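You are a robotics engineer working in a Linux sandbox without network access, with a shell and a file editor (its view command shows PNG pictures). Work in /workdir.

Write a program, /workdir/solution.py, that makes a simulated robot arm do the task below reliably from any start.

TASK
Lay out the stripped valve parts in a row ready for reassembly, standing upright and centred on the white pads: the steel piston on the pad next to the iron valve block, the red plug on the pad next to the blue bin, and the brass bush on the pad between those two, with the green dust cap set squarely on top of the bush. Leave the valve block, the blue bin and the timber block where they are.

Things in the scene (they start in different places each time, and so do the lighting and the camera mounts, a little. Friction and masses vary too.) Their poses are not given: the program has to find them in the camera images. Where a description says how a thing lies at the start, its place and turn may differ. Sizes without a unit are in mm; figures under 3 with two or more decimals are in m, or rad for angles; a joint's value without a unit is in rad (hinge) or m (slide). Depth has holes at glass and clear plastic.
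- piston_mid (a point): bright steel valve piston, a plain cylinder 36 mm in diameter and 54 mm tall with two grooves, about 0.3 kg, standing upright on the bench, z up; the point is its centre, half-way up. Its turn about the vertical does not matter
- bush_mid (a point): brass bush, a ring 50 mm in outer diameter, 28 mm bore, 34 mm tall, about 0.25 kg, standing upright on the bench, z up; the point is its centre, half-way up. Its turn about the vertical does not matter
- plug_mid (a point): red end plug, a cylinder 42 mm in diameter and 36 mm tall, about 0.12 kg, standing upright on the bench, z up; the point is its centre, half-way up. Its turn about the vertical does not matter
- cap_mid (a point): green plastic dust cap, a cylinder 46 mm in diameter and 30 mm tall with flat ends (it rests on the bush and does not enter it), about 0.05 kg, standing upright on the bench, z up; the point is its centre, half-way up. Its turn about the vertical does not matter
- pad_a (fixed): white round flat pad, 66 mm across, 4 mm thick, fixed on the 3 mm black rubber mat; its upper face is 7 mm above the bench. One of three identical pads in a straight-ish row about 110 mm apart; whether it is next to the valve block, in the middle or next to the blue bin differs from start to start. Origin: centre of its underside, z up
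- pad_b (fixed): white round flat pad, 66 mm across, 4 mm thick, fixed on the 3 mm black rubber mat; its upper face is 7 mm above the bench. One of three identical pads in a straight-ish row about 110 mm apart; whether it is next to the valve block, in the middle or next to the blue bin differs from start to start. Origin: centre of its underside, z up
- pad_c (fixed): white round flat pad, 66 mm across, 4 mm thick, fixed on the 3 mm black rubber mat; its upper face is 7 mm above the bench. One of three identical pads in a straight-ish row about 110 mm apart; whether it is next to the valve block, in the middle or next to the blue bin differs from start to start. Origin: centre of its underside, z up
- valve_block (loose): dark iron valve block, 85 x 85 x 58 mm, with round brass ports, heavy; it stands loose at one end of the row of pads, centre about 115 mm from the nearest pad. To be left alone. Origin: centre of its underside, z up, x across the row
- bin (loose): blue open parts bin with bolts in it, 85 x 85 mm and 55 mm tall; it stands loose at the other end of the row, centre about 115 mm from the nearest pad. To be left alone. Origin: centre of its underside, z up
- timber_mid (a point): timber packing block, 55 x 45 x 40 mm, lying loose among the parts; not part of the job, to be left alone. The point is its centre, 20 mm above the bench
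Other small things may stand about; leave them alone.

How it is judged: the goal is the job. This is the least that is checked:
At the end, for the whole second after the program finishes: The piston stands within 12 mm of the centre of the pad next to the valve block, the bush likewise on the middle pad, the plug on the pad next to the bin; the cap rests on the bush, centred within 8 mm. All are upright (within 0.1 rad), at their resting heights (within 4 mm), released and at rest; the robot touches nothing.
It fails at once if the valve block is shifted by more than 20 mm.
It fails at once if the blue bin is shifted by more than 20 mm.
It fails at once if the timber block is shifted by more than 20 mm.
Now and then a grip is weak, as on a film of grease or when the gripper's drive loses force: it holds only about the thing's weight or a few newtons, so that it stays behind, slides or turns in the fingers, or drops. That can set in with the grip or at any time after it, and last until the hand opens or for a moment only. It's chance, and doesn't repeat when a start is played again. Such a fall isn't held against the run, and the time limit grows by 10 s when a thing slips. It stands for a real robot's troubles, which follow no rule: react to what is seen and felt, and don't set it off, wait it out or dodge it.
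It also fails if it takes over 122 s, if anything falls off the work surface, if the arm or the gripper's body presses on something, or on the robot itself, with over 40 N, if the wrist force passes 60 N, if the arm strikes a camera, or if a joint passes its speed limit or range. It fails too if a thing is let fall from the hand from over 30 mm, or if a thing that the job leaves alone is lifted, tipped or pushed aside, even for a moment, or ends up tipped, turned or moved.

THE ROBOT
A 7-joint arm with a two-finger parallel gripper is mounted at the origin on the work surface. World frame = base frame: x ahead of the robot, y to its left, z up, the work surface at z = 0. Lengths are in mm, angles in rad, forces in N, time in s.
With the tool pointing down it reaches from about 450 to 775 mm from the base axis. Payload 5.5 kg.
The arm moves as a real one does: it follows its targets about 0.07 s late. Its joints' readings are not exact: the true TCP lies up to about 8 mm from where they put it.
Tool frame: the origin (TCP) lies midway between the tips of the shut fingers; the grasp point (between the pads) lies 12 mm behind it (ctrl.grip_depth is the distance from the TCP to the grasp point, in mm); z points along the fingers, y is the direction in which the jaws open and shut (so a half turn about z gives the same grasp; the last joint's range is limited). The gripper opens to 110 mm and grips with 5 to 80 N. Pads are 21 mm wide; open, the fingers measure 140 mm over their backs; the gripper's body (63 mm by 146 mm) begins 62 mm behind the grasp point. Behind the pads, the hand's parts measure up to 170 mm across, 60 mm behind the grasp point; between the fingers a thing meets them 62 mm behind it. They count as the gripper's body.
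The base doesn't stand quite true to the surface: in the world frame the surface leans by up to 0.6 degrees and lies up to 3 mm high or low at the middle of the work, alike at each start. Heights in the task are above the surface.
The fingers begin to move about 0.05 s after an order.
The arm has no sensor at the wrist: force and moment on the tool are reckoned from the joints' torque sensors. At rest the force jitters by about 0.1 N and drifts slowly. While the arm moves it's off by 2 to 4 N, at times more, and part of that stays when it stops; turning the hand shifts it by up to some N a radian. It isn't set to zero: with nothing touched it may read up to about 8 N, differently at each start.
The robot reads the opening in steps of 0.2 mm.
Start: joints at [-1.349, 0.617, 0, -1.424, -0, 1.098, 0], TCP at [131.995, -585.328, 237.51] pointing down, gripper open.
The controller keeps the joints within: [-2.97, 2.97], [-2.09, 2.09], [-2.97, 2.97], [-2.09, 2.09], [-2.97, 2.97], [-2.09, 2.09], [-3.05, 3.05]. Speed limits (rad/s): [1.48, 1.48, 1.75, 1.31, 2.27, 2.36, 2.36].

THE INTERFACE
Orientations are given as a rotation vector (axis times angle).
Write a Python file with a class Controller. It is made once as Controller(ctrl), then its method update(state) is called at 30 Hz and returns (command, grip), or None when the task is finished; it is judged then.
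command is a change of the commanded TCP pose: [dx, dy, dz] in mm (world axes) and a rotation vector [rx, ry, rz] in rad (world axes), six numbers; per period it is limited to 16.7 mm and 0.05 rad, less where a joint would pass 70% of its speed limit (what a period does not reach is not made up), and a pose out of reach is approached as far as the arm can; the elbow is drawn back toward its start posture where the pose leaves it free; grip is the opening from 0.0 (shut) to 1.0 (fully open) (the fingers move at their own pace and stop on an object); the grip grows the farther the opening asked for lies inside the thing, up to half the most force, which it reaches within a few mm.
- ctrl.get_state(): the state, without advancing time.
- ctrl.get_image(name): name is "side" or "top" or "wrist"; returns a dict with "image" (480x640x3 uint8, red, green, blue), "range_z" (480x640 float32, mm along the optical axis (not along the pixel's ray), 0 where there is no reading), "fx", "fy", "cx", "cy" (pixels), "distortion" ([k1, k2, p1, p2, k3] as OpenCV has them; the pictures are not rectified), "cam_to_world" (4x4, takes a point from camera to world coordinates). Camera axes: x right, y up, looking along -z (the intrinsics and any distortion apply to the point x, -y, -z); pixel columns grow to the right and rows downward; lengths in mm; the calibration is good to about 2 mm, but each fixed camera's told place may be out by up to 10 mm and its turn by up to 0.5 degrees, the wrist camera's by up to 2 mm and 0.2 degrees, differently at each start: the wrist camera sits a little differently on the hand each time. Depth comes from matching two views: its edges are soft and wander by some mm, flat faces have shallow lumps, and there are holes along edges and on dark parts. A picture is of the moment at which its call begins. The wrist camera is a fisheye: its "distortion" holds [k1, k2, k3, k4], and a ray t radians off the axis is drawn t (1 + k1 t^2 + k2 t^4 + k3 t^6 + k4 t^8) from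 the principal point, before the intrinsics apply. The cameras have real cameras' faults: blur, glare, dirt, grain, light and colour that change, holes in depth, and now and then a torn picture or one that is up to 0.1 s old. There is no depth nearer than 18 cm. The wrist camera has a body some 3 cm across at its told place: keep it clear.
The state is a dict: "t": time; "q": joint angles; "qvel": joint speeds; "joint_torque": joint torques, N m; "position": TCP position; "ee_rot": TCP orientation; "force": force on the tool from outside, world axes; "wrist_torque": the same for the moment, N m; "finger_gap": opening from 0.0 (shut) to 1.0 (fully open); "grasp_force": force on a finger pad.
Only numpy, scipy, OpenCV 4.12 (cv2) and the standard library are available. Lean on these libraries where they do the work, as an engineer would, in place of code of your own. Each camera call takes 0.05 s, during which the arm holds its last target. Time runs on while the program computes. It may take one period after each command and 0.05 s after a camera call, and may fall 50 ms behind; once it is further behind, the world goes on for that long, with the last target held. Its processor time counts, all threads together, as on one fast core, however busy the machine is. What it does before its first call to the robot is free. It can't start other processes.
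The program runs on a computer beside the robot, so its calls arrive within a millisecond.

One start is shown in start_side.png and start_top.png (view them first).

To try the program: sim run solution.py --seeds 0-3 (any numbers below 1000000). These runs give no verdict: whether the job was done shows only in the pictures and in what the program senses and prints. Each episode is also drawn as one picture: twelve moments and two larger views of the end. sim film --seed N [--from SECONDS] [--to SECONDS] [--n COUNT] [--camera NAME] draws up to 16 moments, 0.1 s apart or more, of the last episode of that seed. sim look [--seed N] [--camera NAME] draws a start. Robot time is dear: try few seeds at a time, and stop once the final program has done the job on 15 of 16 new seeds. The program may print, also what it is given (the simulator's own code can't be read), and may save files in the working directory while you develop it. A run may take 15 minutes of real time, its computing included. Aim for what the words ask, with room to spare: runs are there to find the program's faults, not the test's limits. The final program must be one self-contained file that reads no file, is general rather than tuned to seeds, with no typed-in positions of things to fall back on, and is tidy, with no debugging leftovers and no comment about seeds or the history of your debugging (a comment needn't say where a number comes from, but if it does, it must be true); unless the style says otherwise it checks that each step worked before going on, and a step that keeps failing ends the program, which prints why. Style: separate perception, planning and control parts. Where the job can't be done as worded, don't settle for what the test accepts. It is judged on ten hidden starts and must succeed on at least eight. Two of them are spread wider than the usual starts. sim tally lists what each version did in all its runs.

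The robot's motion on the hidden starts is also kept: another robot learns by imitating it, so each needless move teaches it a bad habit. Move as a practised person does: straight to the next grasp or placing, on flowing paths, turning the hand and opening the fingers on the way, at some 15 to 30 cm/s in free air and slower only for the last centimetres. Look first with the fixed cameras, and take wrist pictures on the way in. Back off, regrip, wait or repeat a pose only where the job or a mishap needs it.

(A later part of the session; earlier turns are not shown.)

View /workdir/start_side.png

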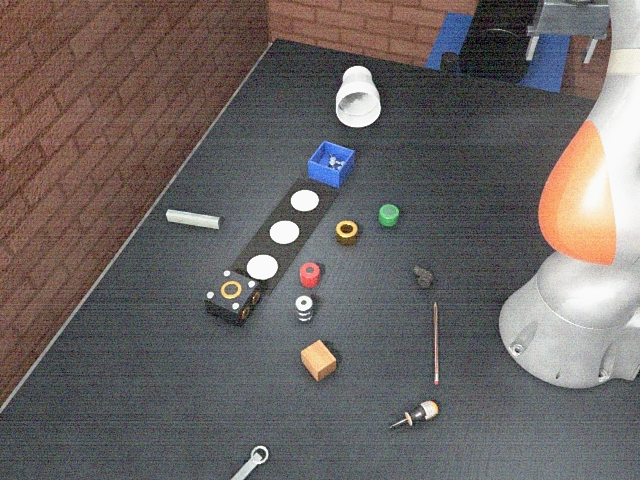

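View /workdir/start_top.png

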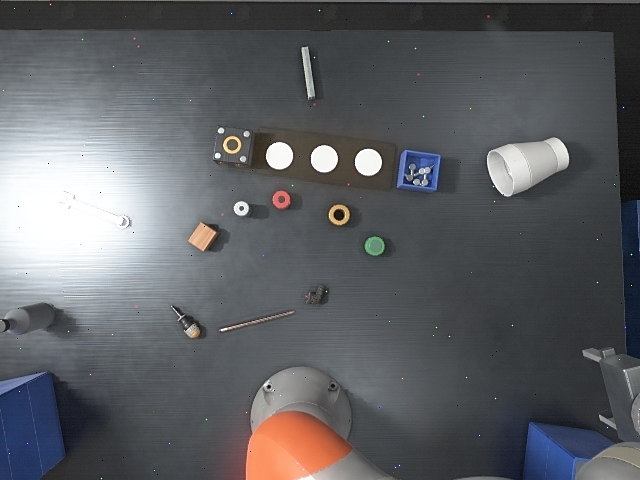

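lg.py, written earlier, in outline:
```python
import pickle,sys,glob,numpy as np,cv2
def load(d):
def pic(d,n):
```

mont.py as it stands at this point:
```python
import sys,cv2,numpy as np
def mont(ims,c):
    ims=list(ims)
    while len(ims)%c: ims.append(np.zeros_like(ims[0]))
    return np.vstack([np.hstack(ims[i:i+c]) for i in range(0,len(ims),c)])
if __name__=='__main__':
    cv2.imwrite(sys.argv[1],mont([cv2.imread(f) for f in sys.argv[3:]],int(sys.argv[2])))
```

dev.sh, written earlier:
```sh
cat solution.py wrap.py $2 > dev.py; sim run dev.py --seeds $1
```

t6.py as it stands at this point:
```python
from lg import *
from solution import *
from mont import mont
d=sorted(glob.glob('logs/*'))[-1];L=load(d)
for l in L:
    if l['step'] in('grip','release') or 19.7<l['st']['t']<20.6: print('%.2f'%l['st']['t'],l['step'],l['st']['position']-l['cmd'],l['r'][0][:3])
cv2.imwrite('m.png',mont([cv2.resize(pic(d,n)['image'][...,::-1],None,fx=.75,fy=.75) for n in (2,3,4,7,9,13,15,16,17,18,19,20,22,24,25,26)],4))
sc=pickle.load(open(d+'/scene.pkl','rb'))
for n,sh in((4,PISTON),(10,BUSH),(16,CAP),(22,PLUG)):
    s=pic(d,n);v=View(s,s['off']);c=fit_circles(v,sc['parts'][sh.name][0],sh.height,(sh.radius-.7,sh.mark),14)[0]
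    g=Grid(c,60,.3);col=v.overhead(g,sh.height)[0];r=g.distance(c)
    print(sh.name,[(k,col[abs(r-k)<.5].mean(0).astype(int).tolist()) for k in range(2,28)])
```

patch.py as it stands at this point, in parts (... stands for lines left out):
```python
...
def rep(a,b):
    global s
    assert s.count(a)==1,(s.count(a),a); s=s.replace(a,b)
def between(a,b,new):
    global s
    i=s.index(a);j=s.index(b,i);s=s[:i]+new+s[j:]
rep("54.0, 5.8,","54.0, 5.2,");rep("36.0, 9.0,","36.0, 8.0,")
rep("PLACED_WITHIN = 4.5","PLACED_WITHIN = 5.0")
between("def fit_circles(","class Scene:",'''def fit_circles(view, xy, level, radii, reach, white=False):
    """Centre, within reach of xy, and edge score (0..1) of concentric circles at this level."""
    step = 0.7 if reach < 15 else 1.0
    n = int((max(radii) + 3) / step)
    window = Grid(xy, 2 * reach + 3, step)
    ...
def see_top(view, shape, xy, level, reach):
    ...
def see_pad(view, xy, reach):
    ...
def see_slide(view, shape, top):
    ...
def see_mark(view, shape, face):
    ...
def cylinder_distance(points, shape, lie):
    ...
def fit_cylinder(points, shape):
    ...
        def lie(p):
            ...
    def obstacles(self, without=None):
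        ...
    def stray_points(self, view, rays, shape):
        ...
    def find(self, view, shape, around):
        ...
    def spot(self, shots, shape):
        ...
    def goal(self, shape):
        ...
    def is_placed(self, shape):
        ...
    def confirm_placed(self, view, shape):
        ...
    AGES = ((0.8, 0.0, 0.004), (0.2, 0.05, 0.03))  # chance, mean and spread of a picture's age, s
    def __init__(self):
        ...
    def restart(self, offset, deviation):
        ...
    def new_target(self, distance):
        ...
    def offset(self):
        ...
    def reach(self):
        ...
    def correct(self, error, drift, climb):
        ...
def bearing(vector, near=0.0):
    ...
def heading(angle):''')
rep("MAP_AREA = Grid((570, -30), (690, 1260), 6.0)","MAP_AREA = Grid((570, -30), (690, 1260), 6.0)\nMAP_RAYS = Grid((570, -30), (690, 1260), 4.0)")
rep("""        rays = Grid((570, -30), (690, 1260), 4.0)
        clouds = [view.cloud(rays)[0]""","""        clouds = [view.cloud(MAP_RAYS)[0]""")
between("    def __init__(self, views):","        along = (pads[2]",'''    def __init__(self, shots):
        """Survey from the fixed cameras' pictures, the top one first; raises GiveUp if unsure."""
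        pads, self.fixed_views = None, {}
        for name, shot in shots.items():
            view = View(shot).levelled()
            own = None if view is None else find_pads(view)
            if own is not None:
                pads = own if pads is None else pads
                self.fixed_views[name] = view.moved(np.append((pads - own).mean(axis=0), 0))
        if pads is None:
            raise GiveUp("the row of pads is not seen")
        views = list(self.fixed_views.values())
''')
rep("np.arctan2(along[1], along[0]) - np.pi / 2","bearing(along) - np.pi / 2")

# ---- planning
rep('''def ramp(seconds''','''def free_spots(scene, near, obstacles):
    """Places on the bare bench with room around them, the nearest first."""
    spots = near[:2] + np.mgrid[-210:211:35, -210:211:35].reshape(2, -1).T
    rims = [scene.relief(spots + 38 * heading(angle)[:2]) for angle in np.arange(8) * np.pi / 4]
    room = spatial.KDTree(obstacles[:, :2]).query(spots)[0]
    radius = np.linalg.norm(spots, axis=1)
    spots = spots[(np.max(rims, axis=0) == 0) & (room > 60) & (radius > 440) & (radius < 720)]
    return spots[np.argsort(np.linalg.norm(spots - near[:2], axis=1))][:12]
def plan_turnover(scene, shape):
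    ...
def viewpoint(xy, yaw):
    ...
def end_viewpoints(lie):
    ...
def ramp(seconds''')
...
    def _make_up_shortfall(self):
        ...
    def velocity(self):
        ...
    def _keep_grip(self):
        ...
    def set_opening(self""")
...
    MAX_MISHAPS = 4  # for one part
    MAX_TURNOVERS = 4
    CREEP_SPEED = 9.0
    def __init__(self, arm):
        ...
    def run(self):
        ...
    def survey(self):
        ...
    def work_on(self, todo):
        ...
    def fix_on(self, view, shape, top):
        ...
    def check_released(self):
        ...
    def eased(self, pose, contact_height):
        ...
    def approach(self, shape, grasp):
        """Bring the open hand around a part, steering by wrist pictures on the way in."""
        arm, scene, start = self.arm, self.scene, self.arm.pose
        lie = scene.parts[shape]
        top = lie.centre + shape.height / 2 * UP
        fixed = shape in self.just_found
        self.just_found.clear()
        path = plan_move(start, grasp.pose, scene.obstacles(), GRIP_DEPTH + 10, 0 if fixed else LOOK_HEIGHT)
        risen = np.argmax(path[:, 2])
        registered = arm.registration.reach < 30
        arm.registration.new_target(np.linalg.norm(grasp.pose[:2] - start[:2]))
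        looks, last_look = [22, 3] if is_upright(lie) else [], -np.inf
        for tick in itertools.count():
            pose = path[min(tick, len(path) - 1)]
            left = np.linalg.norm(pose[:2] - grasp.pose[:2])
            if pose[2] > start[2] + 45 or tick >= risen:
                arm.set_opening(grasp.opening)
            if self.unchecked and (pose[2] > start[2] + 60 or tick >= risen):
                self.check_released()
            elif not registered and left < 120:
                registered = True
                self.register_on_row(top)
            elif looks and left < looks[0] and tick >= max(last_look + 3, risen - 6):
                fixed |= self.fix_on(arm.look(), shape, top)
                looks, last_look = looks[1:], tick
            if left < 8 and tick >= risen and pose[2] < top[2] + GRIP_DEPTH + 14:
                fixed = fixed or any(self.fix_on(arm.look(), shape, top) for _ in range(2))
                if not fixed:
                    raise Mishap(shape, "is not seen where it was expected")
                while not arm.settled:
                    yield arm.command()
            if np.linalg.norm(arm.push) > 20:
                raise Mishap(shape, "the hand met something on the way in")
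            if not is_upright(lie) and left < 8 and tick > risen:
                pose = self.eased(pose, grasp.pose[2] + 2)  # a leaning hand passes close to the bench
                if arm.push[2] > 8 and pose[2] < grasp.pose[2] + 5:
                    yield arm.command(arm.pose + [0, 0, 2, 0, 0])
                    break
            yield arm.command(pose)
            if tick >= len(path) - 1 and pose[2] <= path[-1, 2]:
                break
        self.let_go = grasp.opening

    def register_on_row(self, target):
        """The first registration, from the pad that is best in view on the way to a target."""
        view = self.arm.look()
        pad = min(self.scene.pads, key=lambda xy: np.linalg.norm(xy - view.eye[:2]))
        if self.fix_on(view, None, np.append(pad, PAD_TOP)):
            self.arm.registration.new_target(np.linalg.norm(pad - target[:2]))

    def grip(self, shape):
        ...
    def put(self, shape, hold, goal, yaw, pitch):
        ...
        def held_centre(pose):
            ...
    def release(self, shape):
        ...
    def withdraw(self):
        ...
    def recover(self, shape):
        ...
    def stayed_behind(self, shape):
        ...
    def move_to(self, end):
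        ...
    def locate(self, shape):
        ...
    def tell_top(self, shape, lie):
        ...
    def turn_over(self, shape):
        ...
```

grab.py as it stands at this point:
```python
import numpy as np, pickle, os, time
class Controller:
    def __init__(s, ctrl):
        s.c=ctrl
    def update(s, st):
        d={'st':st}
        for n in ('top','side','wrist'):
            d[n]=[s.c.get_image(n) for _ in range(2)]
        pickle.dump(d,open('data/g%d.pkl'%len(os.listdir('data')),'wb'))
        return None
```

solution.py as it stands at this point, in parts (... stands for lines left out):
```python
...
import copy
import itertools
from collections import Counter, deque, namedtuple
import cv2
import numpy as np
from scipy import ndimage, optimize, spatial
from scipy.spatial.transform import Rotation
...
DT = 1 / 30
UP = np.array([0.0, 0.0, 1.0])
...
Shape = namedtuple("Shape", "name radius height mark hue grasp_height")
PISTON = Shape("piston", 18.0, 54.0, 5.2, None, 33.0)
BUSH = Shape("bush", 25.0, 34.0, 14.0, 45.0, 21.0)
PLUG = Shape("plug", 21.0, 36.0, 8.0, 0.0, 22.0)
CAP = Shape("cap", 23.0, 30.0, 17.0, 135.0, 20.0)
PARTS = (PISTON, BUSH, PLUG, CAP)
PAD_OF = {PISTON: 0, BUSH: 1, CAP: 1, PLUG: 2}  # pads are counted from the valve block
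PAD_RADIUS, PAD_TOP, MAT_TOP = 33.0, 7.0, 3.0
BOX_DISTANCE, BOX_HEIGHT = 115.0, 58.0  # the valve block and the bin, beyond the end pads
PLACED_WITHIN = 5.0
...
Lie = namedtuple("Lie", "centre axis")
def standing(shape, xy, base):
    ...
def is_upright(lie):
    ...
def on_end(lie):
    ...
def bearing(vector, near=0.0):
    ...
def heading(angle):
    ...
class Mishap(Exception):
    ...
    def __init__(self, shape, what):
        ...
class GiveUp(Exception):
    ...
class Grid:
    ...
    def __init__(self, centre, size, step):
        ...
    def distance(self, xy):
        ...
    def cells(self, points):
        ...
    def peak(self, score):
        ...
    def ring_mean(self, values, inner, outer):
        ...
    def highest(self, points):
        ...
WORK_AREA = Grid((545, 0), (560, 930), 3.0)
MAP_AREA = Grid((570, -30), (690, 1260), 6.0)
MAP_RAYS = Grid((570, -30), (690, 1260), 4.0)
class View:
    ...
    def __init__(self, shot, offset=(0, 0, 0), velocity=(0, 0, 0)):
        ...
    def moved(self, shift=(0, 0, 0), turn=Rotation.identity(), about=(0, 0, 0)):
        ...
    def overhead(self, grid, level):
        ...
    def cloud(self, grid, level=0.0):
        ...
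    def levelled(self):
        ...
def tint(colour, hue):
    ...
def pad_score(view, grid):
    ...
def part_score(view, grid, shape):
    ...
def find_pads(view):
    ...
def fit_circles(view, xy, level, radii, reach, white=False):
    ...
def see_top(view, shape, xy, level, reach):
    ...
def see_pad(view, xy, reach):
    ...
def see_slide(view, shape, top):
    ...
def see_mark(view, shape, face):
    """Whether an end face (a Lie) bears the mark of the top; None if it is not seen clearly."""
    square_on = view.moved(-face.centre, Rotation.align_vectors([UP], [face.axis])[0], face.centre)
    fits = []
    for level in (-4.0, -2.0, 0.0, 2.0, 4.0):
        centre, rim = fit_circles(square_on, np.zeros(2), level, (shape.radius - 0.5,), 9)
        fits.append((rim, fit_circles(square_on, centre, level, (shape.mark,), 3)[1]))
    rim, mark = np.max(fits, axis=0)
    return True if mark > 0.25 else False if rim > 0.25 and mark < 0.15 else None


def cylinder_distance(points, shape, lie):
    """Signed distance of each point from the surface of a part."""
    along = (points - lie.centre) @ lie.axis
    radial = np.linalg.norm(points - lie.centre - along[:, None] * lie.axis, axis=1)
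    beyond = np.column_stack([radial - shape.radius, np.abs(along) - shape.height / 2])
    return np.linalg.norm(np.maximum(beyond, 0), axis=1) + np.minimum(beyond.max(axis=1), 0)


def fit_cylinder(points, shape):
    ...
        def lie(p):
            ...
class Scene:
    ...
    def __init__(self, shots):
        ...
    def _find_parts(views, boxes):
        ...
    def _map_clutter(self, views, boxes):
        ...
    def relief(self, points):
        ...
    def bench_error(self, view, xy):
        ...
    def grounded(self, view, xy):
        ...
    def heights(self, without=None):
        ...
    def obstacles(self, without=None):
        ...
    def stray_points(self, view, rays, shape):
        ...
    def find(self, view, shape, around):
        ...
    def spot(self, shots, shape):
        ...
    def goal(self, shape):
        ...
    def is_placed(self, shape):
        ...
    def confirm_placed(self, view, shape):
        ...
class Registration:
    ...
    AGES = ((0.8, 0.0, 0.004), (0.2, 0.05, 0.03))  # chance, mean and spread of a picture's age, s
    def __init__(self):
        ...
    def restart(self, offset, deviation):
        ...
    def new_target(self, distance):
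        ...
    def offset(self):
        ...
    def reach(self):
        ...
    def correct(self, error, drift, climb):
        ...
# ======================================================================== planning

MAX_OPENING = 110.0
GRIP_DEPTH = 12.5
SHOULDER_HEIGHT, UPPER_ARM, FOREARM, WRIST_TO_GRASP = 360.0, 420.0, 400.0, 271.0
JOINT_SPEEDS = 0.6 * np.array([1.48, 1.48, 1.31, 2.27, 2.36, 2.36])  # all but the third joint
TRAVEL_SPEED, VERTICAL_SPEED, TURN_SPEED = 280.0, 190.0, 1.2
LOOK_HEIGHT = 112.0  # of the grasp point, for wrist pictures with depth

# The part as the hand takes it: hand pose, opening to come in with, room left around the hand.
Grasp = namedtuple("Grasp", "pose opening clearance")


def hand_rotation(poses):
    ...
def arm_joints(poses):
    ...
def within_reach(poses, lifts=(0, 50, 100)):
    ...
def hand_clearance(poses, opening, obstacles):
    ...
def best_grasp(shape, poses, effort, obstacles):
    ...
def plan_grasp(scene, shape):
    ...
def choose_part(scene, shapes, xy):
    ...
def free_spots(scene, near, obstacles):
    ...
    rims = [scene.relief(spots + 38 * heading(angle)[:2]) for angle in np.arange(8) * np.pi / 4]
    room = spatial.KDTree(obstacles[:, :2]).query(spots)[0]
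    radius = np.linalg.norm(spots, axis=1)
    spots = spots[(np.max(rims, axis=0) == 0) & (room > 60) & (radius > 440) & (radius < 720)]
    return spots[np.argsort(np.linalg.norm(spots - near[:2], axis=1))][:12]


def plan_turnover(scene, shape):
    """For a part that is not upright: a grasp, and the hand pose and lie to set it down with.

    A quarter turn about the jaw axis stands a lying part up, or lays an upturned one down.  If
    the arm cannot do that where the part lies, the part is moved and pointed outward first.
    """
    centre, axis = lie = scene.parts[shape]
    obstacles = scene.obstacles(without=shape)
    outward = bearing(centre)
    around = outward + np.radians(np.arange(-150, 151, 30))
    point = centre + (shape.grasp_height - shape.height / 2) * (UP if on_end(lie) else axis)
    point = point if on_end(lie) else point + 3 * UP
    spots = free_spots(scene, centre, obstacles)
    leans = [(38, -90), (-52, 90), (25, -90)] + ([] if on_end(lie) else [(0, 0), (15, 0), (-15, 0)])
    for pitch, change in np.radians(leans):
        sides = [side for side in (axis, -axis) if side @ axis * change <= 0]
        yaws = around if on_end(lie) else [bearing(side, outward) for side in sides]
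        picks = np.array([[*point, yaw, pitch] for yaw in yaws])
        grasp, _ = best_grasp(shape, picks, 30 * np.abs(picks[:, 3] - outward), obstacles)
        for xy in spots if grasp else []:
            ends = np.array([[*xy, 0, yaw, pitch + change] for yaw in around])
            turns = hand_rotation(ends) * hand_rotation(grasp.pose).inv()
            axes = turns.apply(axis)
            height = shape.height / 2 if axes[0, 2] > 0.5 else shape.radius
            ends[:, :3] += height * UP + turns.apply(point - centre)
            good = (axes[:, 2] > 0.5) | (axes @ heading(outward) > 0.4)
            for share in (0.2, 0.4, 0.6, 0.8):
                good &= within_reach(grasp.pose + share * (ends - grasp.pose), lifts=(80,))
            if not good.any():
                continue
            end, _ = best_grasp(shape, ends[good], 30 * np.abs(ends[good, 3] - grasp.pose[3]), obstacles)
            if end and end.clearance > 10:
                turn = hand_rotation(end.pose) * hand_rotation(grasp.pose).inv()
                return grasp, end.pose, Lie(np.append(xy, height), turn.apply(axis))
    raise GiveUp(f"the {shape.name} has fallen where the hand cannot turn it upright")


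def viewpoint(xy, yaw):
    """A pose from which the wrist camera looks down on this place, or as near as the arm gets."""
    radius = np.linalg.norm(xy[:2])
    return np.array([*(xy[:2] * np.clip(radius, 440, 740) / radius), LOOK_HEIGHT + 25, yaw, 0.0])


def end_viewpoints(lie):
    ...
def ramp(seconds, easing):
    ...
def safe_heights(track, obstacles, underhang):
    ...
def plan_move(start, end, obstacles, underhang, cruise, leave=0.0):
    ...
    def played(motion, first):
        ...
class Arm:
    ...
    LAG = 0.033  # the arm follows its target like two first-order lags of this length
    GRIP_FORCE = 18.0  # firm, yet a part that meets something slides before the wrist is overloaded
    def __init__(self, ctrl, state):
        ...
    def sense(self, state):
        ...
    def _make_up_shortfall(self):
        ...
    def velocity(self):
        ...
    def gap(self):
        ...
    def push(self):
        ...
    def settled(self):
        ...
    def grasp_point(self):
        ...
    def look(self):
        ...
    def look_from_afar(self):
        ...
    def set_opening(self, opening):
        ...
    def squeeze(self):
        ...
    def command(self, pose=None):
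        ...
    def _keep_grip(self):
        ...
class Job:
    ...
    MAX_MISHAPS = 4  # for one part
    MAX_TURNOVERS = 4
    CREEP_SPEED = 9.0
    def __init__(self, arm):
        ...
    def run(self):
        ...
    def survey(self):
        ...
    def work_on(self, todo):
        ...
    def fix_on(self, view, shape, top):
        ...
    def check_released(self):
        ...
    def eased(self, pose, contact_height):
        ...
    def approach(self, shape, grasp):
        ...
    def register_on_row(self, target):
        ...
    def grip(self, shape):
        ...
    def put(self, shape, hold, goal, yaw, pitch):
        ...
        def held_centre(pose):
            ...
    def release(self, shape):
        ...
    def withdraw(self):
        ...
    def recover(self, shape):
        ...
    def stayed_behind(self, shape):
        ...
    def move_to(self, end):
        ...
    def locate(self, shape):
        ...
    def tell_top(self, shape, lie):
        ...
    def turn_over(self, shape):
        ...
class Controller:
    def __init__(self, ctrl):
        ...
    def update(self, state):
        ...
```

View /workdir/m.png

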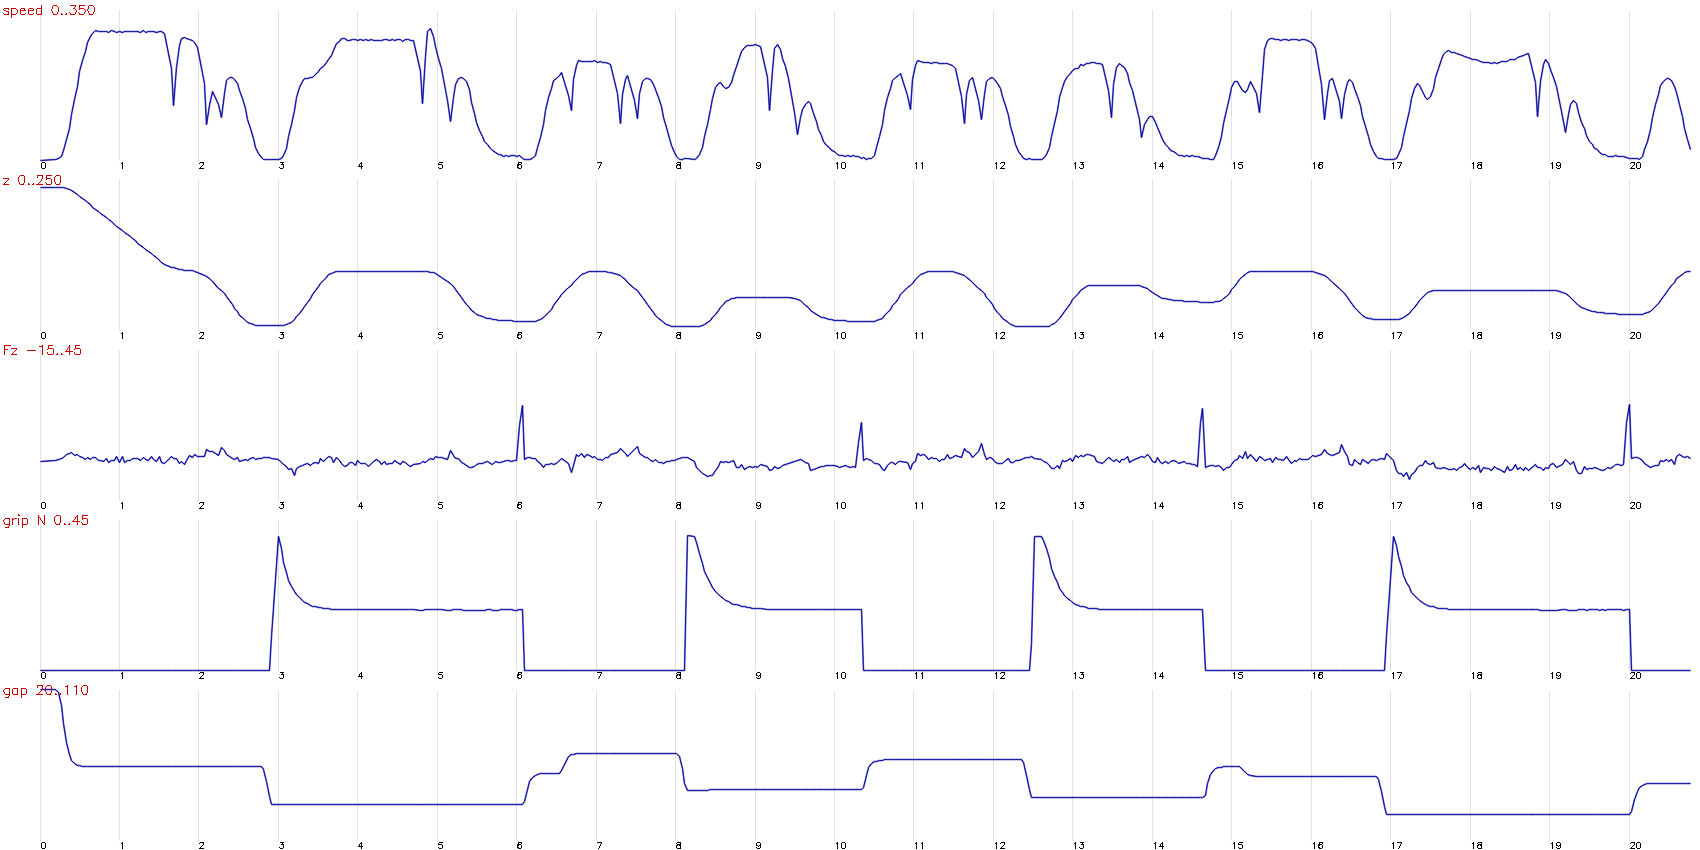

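```bash
cd /workdir; python3 - <<'E'
from lg import *
from solution import *
d=sorted(glob.glob('logs/*'))[-1];sc=pickle.load(open(d+'/scene.pkl','rb'))
for n in (15,16,17):
    s=pic(d,n);v=View(s,s['off']);c=fit_circles(v,sc['parts']['cap'][0],30,(22.5,),14)[0]
    print([(float(r),round(fit_circles(v,c,30,(r,),2)[1],2)) for r in np.arange(13,25,.75)])
s=open('patch.py').read()
s=s.replace('''        """The first registration, from the pad that is best in view on the way to a target."""
        view = self.arm.look()
        pad = min(self.scene.pads, key=lambda xy: np.linalg.norm(xy - view.eye[:2]))
        if self.fix_on(view, None, np.append(pad, PAD_TOP)):
            self.arm.registration.new_target(np.linalg.norm(pad - target[:2]))
''','''        """The first registration: from the part, or from a pad if the part is not yet in view."""
        view = self.arm.look()
        pad = min(self.scene.pads, key=lambda xy: np.linalg.norm(xy - view.eye[:2]))
        if not self.fix_on(view, shape, top) and self.fix_on(view, None, np.append(pad, PAD_TOP)):
            self.arm.registration.new_target(np.linalg.norm(pad - top[:2]))
''').replace("def register_on_row(self, target)","def register(self, shape, top)").replace("self.register_on_row(top)","self.register(shape, top)")
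open('patch.py','w').write(s)
E
python3 patch.py
cat > tip.py <<'E'

# harness: lay parts on their sides, then let the job find and right them
_TIP = [globals()[n] for n in open('tip.txt').read().split()]
_work = Job.work_on
_find = Scene.find
def find(self, view, shape, around):
    r = _find(self, view, shape, around); print('find', shape.name, r and (r.centre.round(1), r.axis.round(2))); return r
Scene.find = find
_mark = see_mark
def see_mark(v, s, f):
    r = _mark(v, s, f); print('mark', s.name, f.axis.round(2), r); return r
def work_on(self, todo):
    if _TIP and all(is_upright(l) for l in self.scene.parts.values()):
        shape = _TIP.pop(0)
        yield from self.locate(shape) if self.arm.registration.reach < 30 else _reg(self, shape)
        self.scene.parts[shape] = Lie(self.scene.parts[shape].centre, -UP)
        g, e, l = plan_turnover(self.scene, shape); print('%.1f TIP' % self.arm.state['t'], shape.name, 'true top', -l.axis.round(2), l.centre.round(1))
        yield from self.turn_over(shape); self.turnovers.clear()
        print('%.1f believed' % self.arm.state['t'], self.scene.parts[shape])
    else:
        yield from _work(self, todo)
def _reg(self, shape):
    c = self.scene.parts[shape].centre
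    yield from self.move_to(viewpoint(c, self.scene.row_yaw))
    self.fix_on(self.arm.look(), shape, c + UP*shape.height/2)
Job.work_on = work_on
E
echo PISTON PLUG CAP BUSH > tip.txt; sh dev.sh 2-2 tip.py
```

```text
[(13.0, 0.37), (13.75, 0.38), (14.5, 0.34), (15.25, 0.28), (16.0, 0.0), (16.75, 0.0), (17.5, 0.0), (18.25, 0.0), (19.0, 0.0), (19.75, 0.0), (20.5, 0.43), (21.25, 0.54), (22.0, 0.59), (22.75, 0.58), (23.5, 0.5), (24.25, 0.0)]
[(13.0, 0.26), (13.75, 0.29), (14.5, 0.28), (15.25, 0.22), (16.0, 0.0), (16.75, 0.0), (17.5, 0.0), (18.25, 0.0), (19.0, 0.0), (19.75, 0.0), (20.5, 0.38), (21.25, 0.49), (22.0, 0.57), (22.75, 0.57), (23.5, 0.49), (24.25, 0.0)]
[(13.0, 0.0), (13.75, 0.2), (14.5, 0.23), (15.25, 0.23), (16.0, 0.0), (16.75, 0.0), (17.5, 0.0), (18.25, 0.0), (19.0, 0.0), (19.75, 0.0), (20.5, 0.0), (21.25, 0.39), (22.0, 0.42), (22.75, 0.42), (23.5, 0.39), (24.25, 0.0)]
seed 2: ran (61.89 s, 0.06 s of it while the program computed)
  peaks (forces smoothed over 0.04 s; joint_speed as a share of its limit): {'wrist_N': 10.47, 'joint_speed': 0.62}
  printed:
    logs/1799218376486_23998
    2.8 TIP piston true top [-0.19  0.98 -0.  ] [ 509.2 -164.9   18. ]
    find piston (array([ 505. , -166.9,   17. ]), array([-0.19,  0.98,  0.  ]))
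    find piston (array([ 504.9, -165.7,   16.9]), array([ 0.19, -0.98,  0.  ]))
    mark piston [ 0.19 -0.98  0.  ] None
    mark piston [-0.19  0.98 -0.  ] True
    20.1 believed Lie(centre=array([ 504.94548913, -165.71365447,   16.92858594]), axis=array([-0.18959572,  0.98186224, -0.        ]))
    find piston (array([ 501.3, -171.1,   27. ]), array([0., 0., 1.]))
    find piston (array([ 501.3, -171.1,   27. ]), array([0., 0., 1.]))
    mark piston [0. 0. 1.] True
    find plug (array([408.3, 127.6,  18. ]), array([0., 0., 1.]))
    find plug (array([408.3, 127.6,  18. ]), array([0., 0., 1.]))
    mark plug [0. 0. 1.] True
    32.0 TIP plug true top [-0.74  0.68  0.  ] [548.3 127.6  21. ]
    find plug (array([544.7, 125.7,  20.4]), array([-0.72,  0.69,  0.  ]))
    find plug (array([544.8, 125.7,  20.6]), array([-0.72,  0.69,  0.  ]))
    mark plug [ 0.72 -0.69 -0.  ] False
    44.7 believed Lie(centre=array([544.81146244, 125.71259637,  20.62679367]), axis=array([-0.71954142,  0.69444953,  0.        ]))
    find plug (array([545.6, 122.2,  18. ]), array([0., 0., 1.]))
    find plug (array([545.6, 122.2,  18. ]), array([0., 0., 1.]))
    mark plug [0. 0. 1.] True
    find cap (array([ 379.9, -192.6,   15. ]), array([0., 0., 1.]))
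    find cap (array([ 379.9, -192.7,   15. ]), array([0., 0., 1.]))
    mark cap [0. 0. 1.] False
    Stopped: the cap has fallen where the hand cannot turn it upright
seed 2 drawn, picture: /workdir/pics/film_20_2.png
1 run
```

```bash
cd /workdir; sed -i 's|^rep("54.0, 5.8,","54.0, 5.2,");|rep("30.0, 17.0,","30.0, 14.2,");rep("54.0, 5.8,","54.0, 5.2,");|; s|axis=1))\]\[:12\]|axis=1))]|' patch.py; python3 patch.py
cat > t8.py <<'E'
from solution import *
import pickle,time
rng=np.random.default_rng(0);res=Counter();T=[]
for i in range(12):
    d=pickle.load(open('data/g%d.pkl'%i,'rb'));sc=Scene({n:d[n][0] for n in('top','side')})
    for k in range(12):
        sh=PARTS[k%4];old=sc.parts[sh];u=rng.random()
        xy=old.centre[:2]*(1-u)+sc.pads[PAD_OF[sh]]*u+rng.normal(0,25,2)
        ob=sc.obstacles(sh)
        if np.linalg.norm(ob[:,:2]-xy,axis=1).min()<32:continue
        sc.parts[sh]=Lie(np.append(xy,sh.radius+sc.relief(xy[None])[0]),heading(rng.random()*6.28)) if k<10 else Lie(np.append(xy,sh.height/2),-UP)
        l0=sc.parts[sh];n=0
        try:
            while not is_upright(sc.parts[sh]) and n<4:
                t=time.time();g,e,l=plan_turnover(sc,sh);T.append(time.time()-t);sc.parts[sh]=l;n+=1
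            res[(k<10,n)]+=1
        except GiveUp:res['fail']+=1;print(i,sh.name,n,l0.centre.round(),l0.axis.round(1),np.linalg.norm(ob[:,:2]-xy,axis=1).min().round())
        sc.parts[sh]=old
print(res,np.percentile(T,[50,90,100]))
E
python3 t8.py; sim film --seed 2 --from 3 --to 28 --n 16 --camera side
```

```bash
cd /workdir; python3 - <<'E'
from lg import *
from mont import mont
d=sorted(glob.glob('logs/*'))[-1];L=load(d);ns=[]
for l in L:
    if any(e[0]=='fit' and e[1] in('see_mark','tell_top') for e in l['ev']):
        ns.append([e[1] for e in l['ev'] if e[0]=='pic'][-1]);print(l['st']['t'],[(e[2],e[3],e[-1]) for e in l['ev'] if e[0]=='fit'][-10:])
cv2.imwrite('m.png',mont([pic(d,n)['image'][...,::-1] for n in ns[:6]],3))
E
ls -t pics | head -2
```

View /workdir/m.png

```text
0 plug 0 [402.  21.  21.] [1. 0. 0.] 38.0
3 cap 0 [ 363. -163.   23.] [-0.6 -0.8  0. ] 93.0
8 plug 0 [620. 128.  24.] [-1.  -0.1  0. ] 34.0
Counter({(True, 1): 73, (True, 2): 25, (False, 2): 20, 'fail': 3, (True, 4): 3, (False, 4): 1}) [0.01679778 0.02883711 0.10546303]
picture: /workdir/pics/part_1_2.png
```

```text
16.7417 [(17.5, -4.0, 0.24), (5.2, -4.0, 0.0), (17.5, -2.0, 0.23), (5.2, -2.0, 0.06), (17.5, 0.0, 0.22), (5.2, 0.0, 0.0), (17.5, 2.0, 0.22), (5.2, 2.0, 0.0), (17.5, 4.0, 0.21), (5.2, 4.0, 0.0)]
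20.125 [(17.5, -4.0, 0.4), (5.2, -4.0, 0.0), (17.5, -2.0, 0.42), (5.2, -2.0, 0.41), (17.5, 0.0, 0.43), (5.2, 0.0, 0.4), (17.5, 2.0, 0.43), (5.2, 2.0, 0.4), (17.5, 4.0, 0.0), (5.2, 4.0, 0.39)]
29.9583 [(17.5, -4.0, 0.59), (5.2, -4.0, 0.64), (17.5, -2.0, 0.6), (5.2, -2.0, 0.64), (17.5, 0.0, 0.59), (5.2, 0.0, 0.65), (17.5, 2.0, 0.59), (5.2, 2.0, 0.65), (17.5, 4.0, 0.58), (5.2, 4.0, 0.65)]
31.975 [(20.5, -4.0, 0.51), (8.0, -4.0, 0.65), (20.5, -2.0, 0.53), (8.0, -2.0, 0.65), (20.5, 0.0, 0.54), (8.0, 0.0, 0.65), (20.5, 2.0, 0.54), (8.0, 2.0, 0.65), (20.5, 4.0, 0.55), (8.0, 4.0, 0.65)]
44.7083 [(20.5, -4.0, 0.48), (8.0, -4.0, 0.08), (20.5, -2.0, 0.47), (8.0, -2.0, 0.09), (20.5, 0.0, 0.45), (8.0, 0.0, 0.09), (20.5, 2.0, 0.43), (8.0, 2.0, 0.09), (20.5, 4.0, 0.41), (8.0, 4.0, 0.09)]
58.3083 [(20.5, -4.0, 0.54), (8.0, -4.0, 0.64), (20.5, -2.0, 0.55), (8.0, -2.0, 0.65), (20.5, 0.0, 0.56), (8.0, 0.0, 0.65), (20.5, 2.0, 0.57), (8.0, 2.0, 0.65), (20.5, 4.0, 0.57), (8.0, 4.0, 0.65)]
60.4917 [(22.5, -4.0, 0.53), (17.0, -4.0, 0.0), (22.5, -2.0, 0.54), (17.0, -2.0, 0.0), (22.5, 0.0, 0.55), (17.0, 0.0, 0.0), (22.5, 2.0, 0.54), (17.0, 2.0, 0.0), (22.5, 4.0, 0.54), (17.0, 4.0, 0.0)]
part_1_2.png
film_20_2.png
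```

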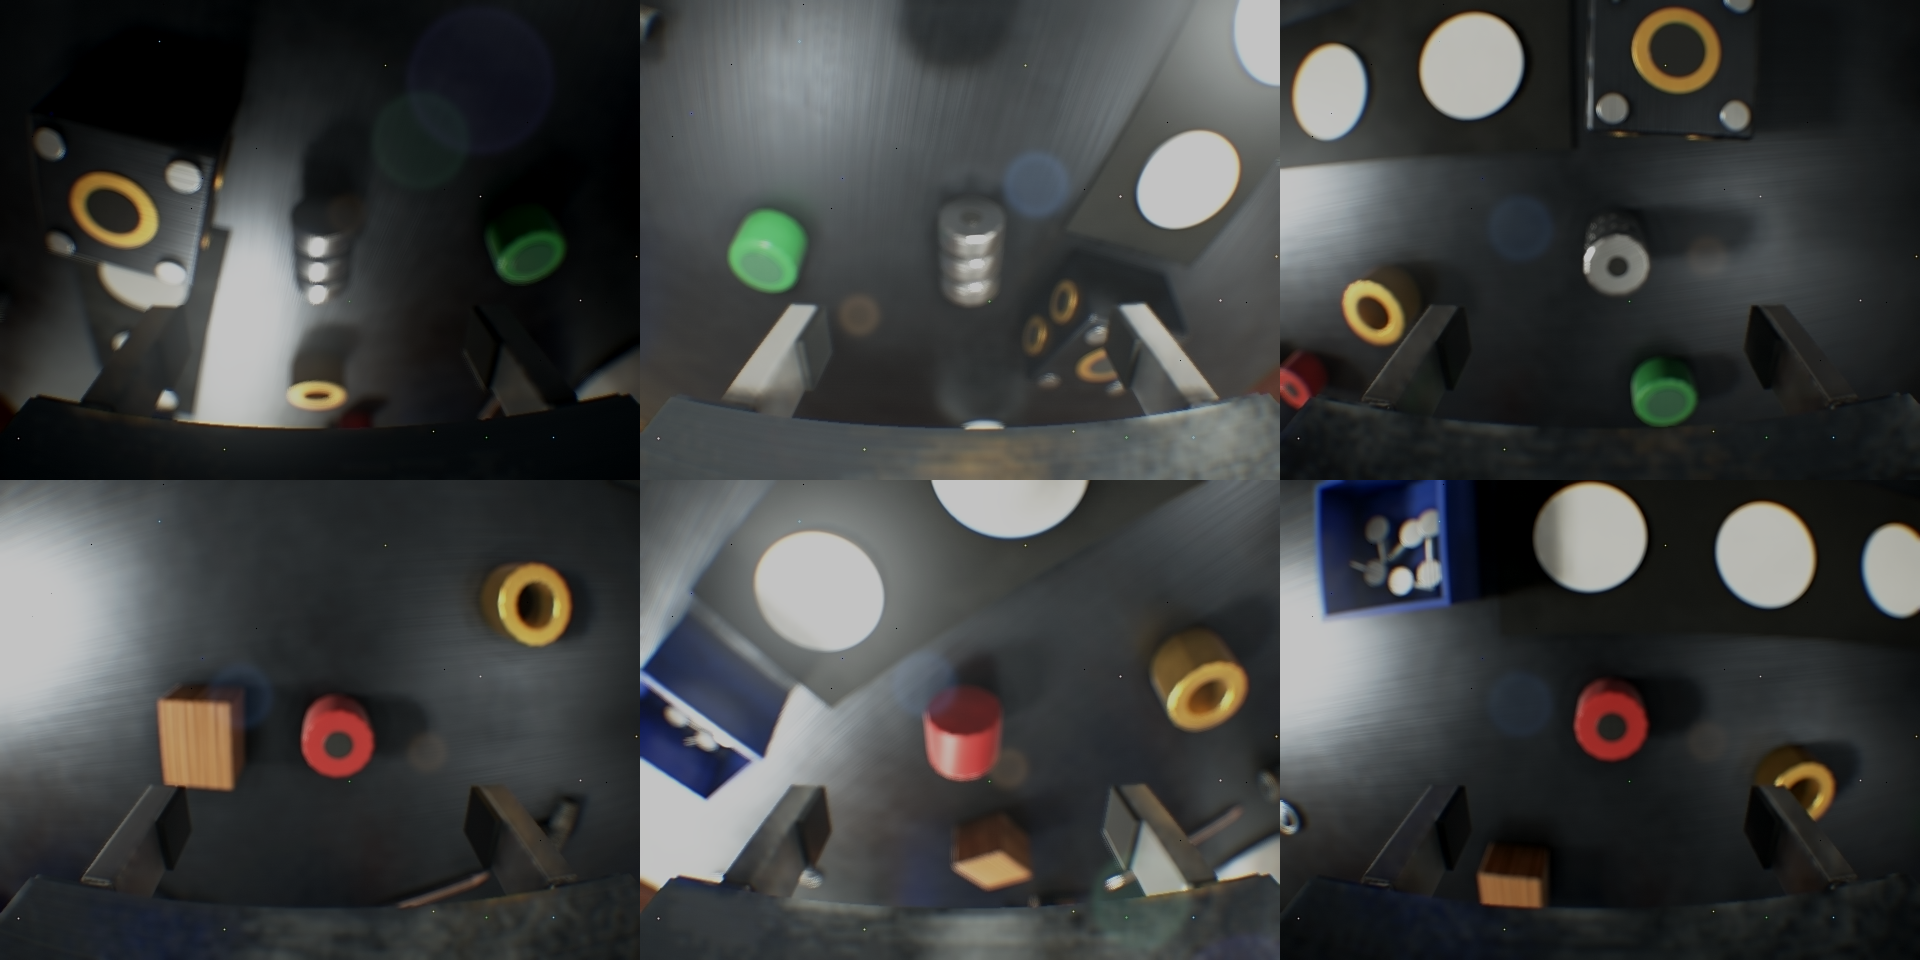

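```bash
cd /workdir; cat > ed.py <<'EOF'
s=open('solution.py').read()
def rep(a,b):
    global s
    assert s.count(a)==1,(s.count(a),a); s=s.replace(a,b)
def between(a,b,new):
    global s
    i=s.index(a);j=s.index(b,i);s=s[:i]+new+s[j:]
def save(): open('solution.py','w').write(s)
EOF
cat > p2.py <<'EOF'
from ed import *
between("    fits = []\n    for level in (-4.0","def cylinder_distance",'''    fits = []
    for level in (-4.0, 0.0, 4.0):
        centre, rim = fit_circles(square_on, np.zeros(2), level, (shape.radius - 0.5,), 9)
        fits.append((rim, fit_circles(square_on, centre, level, (shape.mark,), 4)[1]))
    rim, mark = np.max(fits, axis=0)
    if mark > 0.22:
        return True
    middle = square_on.overhead(Grid((0, 0), 1.4 * shape.radius, 1.0), 0.0)[0]
    washed_out = np.median(middle.max(axis=2)) > 0.93 * np.percentile(view.image[::4, ::4], 99.9)
    return False if rim > 0.28 and mark < 0.13 and not washed_out else None


''')
between("def plan_turnover","def viewpoint",'''def turning_grasps(shape, lie, obstacles, leans):
    """For each (pitch, change of pitch) that has one, a grasp with the jaws across the axis."""
    outward = bearing(lie.centre)
    point = lie.centre + (shape.grasp_height - shape.height / 2) * (UP if on_end(lie) else lie.axis)
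    for pitch, change in np.radians(leans):
        if on_end(lie):
            poses = np.array([[*point, yaw, pitch] for yaw in outward + ALL_ROUND])
        else:  # the hand leans toward the end that is to come up
            sides = [side for side in (1, -1) if side * change <= 0]
            poses = np.array([[*point + 3 * UP, bearing(side * lie.axis, outward), pitch] for side in sides])
        grasp, _ = best_grasp(shape, poses, 30 * np.abs(poses[:, 3] - outward), obstacles)
        if grasp:
            yield grasp, change


def plan_turnover(scene, shape):
    """For a part that is not upright: a grasp, and the hand pose and lie to set it down with.

    A quarter turn about the jaw axis stands a lying part up, or lays an upturned one down.  If
    the arm cannot do that where the part lies, the part is first moved to where it can.
    """
    centre, axis = lie = scene.parts[shape]
    obstacles = scene.obstacles(without=shape)
    quarter_turns, shifts = [(38, -90), (-52, 90), (25, -90)], [(0, 0), (15, 0), (-15, 0), (30, 0)]
    spots = free_spots(scene, centre, obstacles)
    for grasp, change in turning_grasps(shape, lie, obstacles, quarter_turns + ([] if on_end(lie) else shifts)):
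        for xy in spots:
            ends = np.array([[*xy, 0, yaw, grasp.pose[4] + change] for yaw in bearing(xy) + ALL_ROUND])
            turns = hand_rotation(ends) * hand_rotation(grasp.pose).inv()
            axes = turns.apply(axis)
            stands = axes[0, 2] > 0.5
            height = shape.height / 2 if stands else shape.radius
            ends[:, :3] += height * UP + turns.apply(grasp.pose[:3] - centre)
            good = stands | (axes @ heading(bearing(xy)) > 0.4)
            for share in (0.2, 0.4, 0.6, 0.8):
                good &= within_reach(grasp.pose + share * (ends - grasp.pose), lifts=(80,))
            if not good.any():
                continue
            end, _ = best_grasp(shape, ends[good], 30 * np.abs(ends[good, 3] - grasp.pose[3]), obstacles)
            if end and end.clearance > 10:
                turn = hand_rotation(end.pose) * hand_rotation(grasp.pose).inv()
                result = Lie(np.append(xy, height), turn.apply(axis))
                if stands or any(turning_grasps(shape, result, obstacles, quarter_turns)):
                    return grasp, end.pose, result
    raise GiveUp(f"the {shape.name} has fallen where the hand cannot turn it upright")


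''')
rep("LOOK_HEIGHT = 112.0","ALL_ROUND = np.radians(np.arange(-150, 151, 30))\nLOOK_HEIGHT = 112.0")
save()
EOF
python3 p2.py; python3 t8.py; echo CAP BUSH > tip.txt; sh dev.sh 16-16 tip.py
```

```text
0 plug 0 [402.  21.  21.] [1. 0. 0.] 38.0
8 plug 0 [620. 128.  24.] [-1.  -0.1  0. ] 34.0
Counter({(True, 1): 73, (True, 2): 29, (False, 2): 21, 'fail': 2}) [0.01916194 0.0362895  0.07364559]
seed 16: ran (112.93 s)
  peaks (forces smoothed over 0.04 s; joint_speed as a share of its limit): {'wrist_N': 14.85, 'joint_speed': 0.61}
  printed:
    logs/1799218652176_26313
    2.8 TIP cap true top [-0.78 -0.62  0.  ] [ 552.8 -215.9   23. ]
    find cap (array([ 551.9, -218.5,   22.5]), array([0.76, 0.65, 0.  ]))
    find cap (array([ 552.3, -218.3,   22.6]), array([0.76, 0.65, 0.  ]))
    mark cap [0.76 0.65 0.  ] None
    mark cap [-0.76 -0.65 -0.  ] False
    21.6 believed Lie(centre=array([ 552.29925514, -218.28874921,   22.62613837]), axis=array([0.75963095, 0.65035438, 0.        ]))
    find cap (array([ 551.7, -221.1,   15. ]), array([0., 0., 1.]))
    find cap (array([ 551.7, -221.1,   15. ]), array([0., 0., 1.]))
    mark cap [0. 0. 1.] False
    find cap (array([ 551.6, -223.4,   22.3]), array([0.78, 0.63, 0.  ]))
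    find cap (array([ 551.6, -223.3,   22.2]), array([0.75, 0.66, 0.  ]))
    mark cap [0.75 0.66 0.  ] True
    find cap (array([ 550.2, -226.8,   15. ]), array([0., 0., 1.]))
    find cap (array([ 550.2, -226.7,   15. ]), array([0., 0., 1.]))
    mark cap [0. 0. 1.] True
    find bush (array([ 333.4, -316.2,   17. ]), array([0., 0., 1.]))
    find bush (array([ 333.4, -316.2,   17. ]), array([0., 0., 1.]))
    61.2 TIP bush true top [ 0.19  0.98 -0.  ] [ 403.4 -351.2   25. ]
    find bush (array([ 399.2, -352.6,   24.1]), array([0.23, 0.97, 0.  ]))
    find bush (array([ 399.6, -353.2,   24.1]), array([0.2 , 0.98, 0.  ]))
    78.0 believed Lie(centre=array([ 399.60080181, -353.17204222,   24.06469279]), axis=array([-0.19560067, -0.98068363, -0.        ]))
    find bush (array([ 396.6, -353.9,   17. ]), array([0., 0., 1.]))
    find bush (array([ 396.7, -353.9,   17. ]), array([0., 0., 1.]))
seed 16 drawn, picture: /workdir/pics/film_21_16.png
1 run
```

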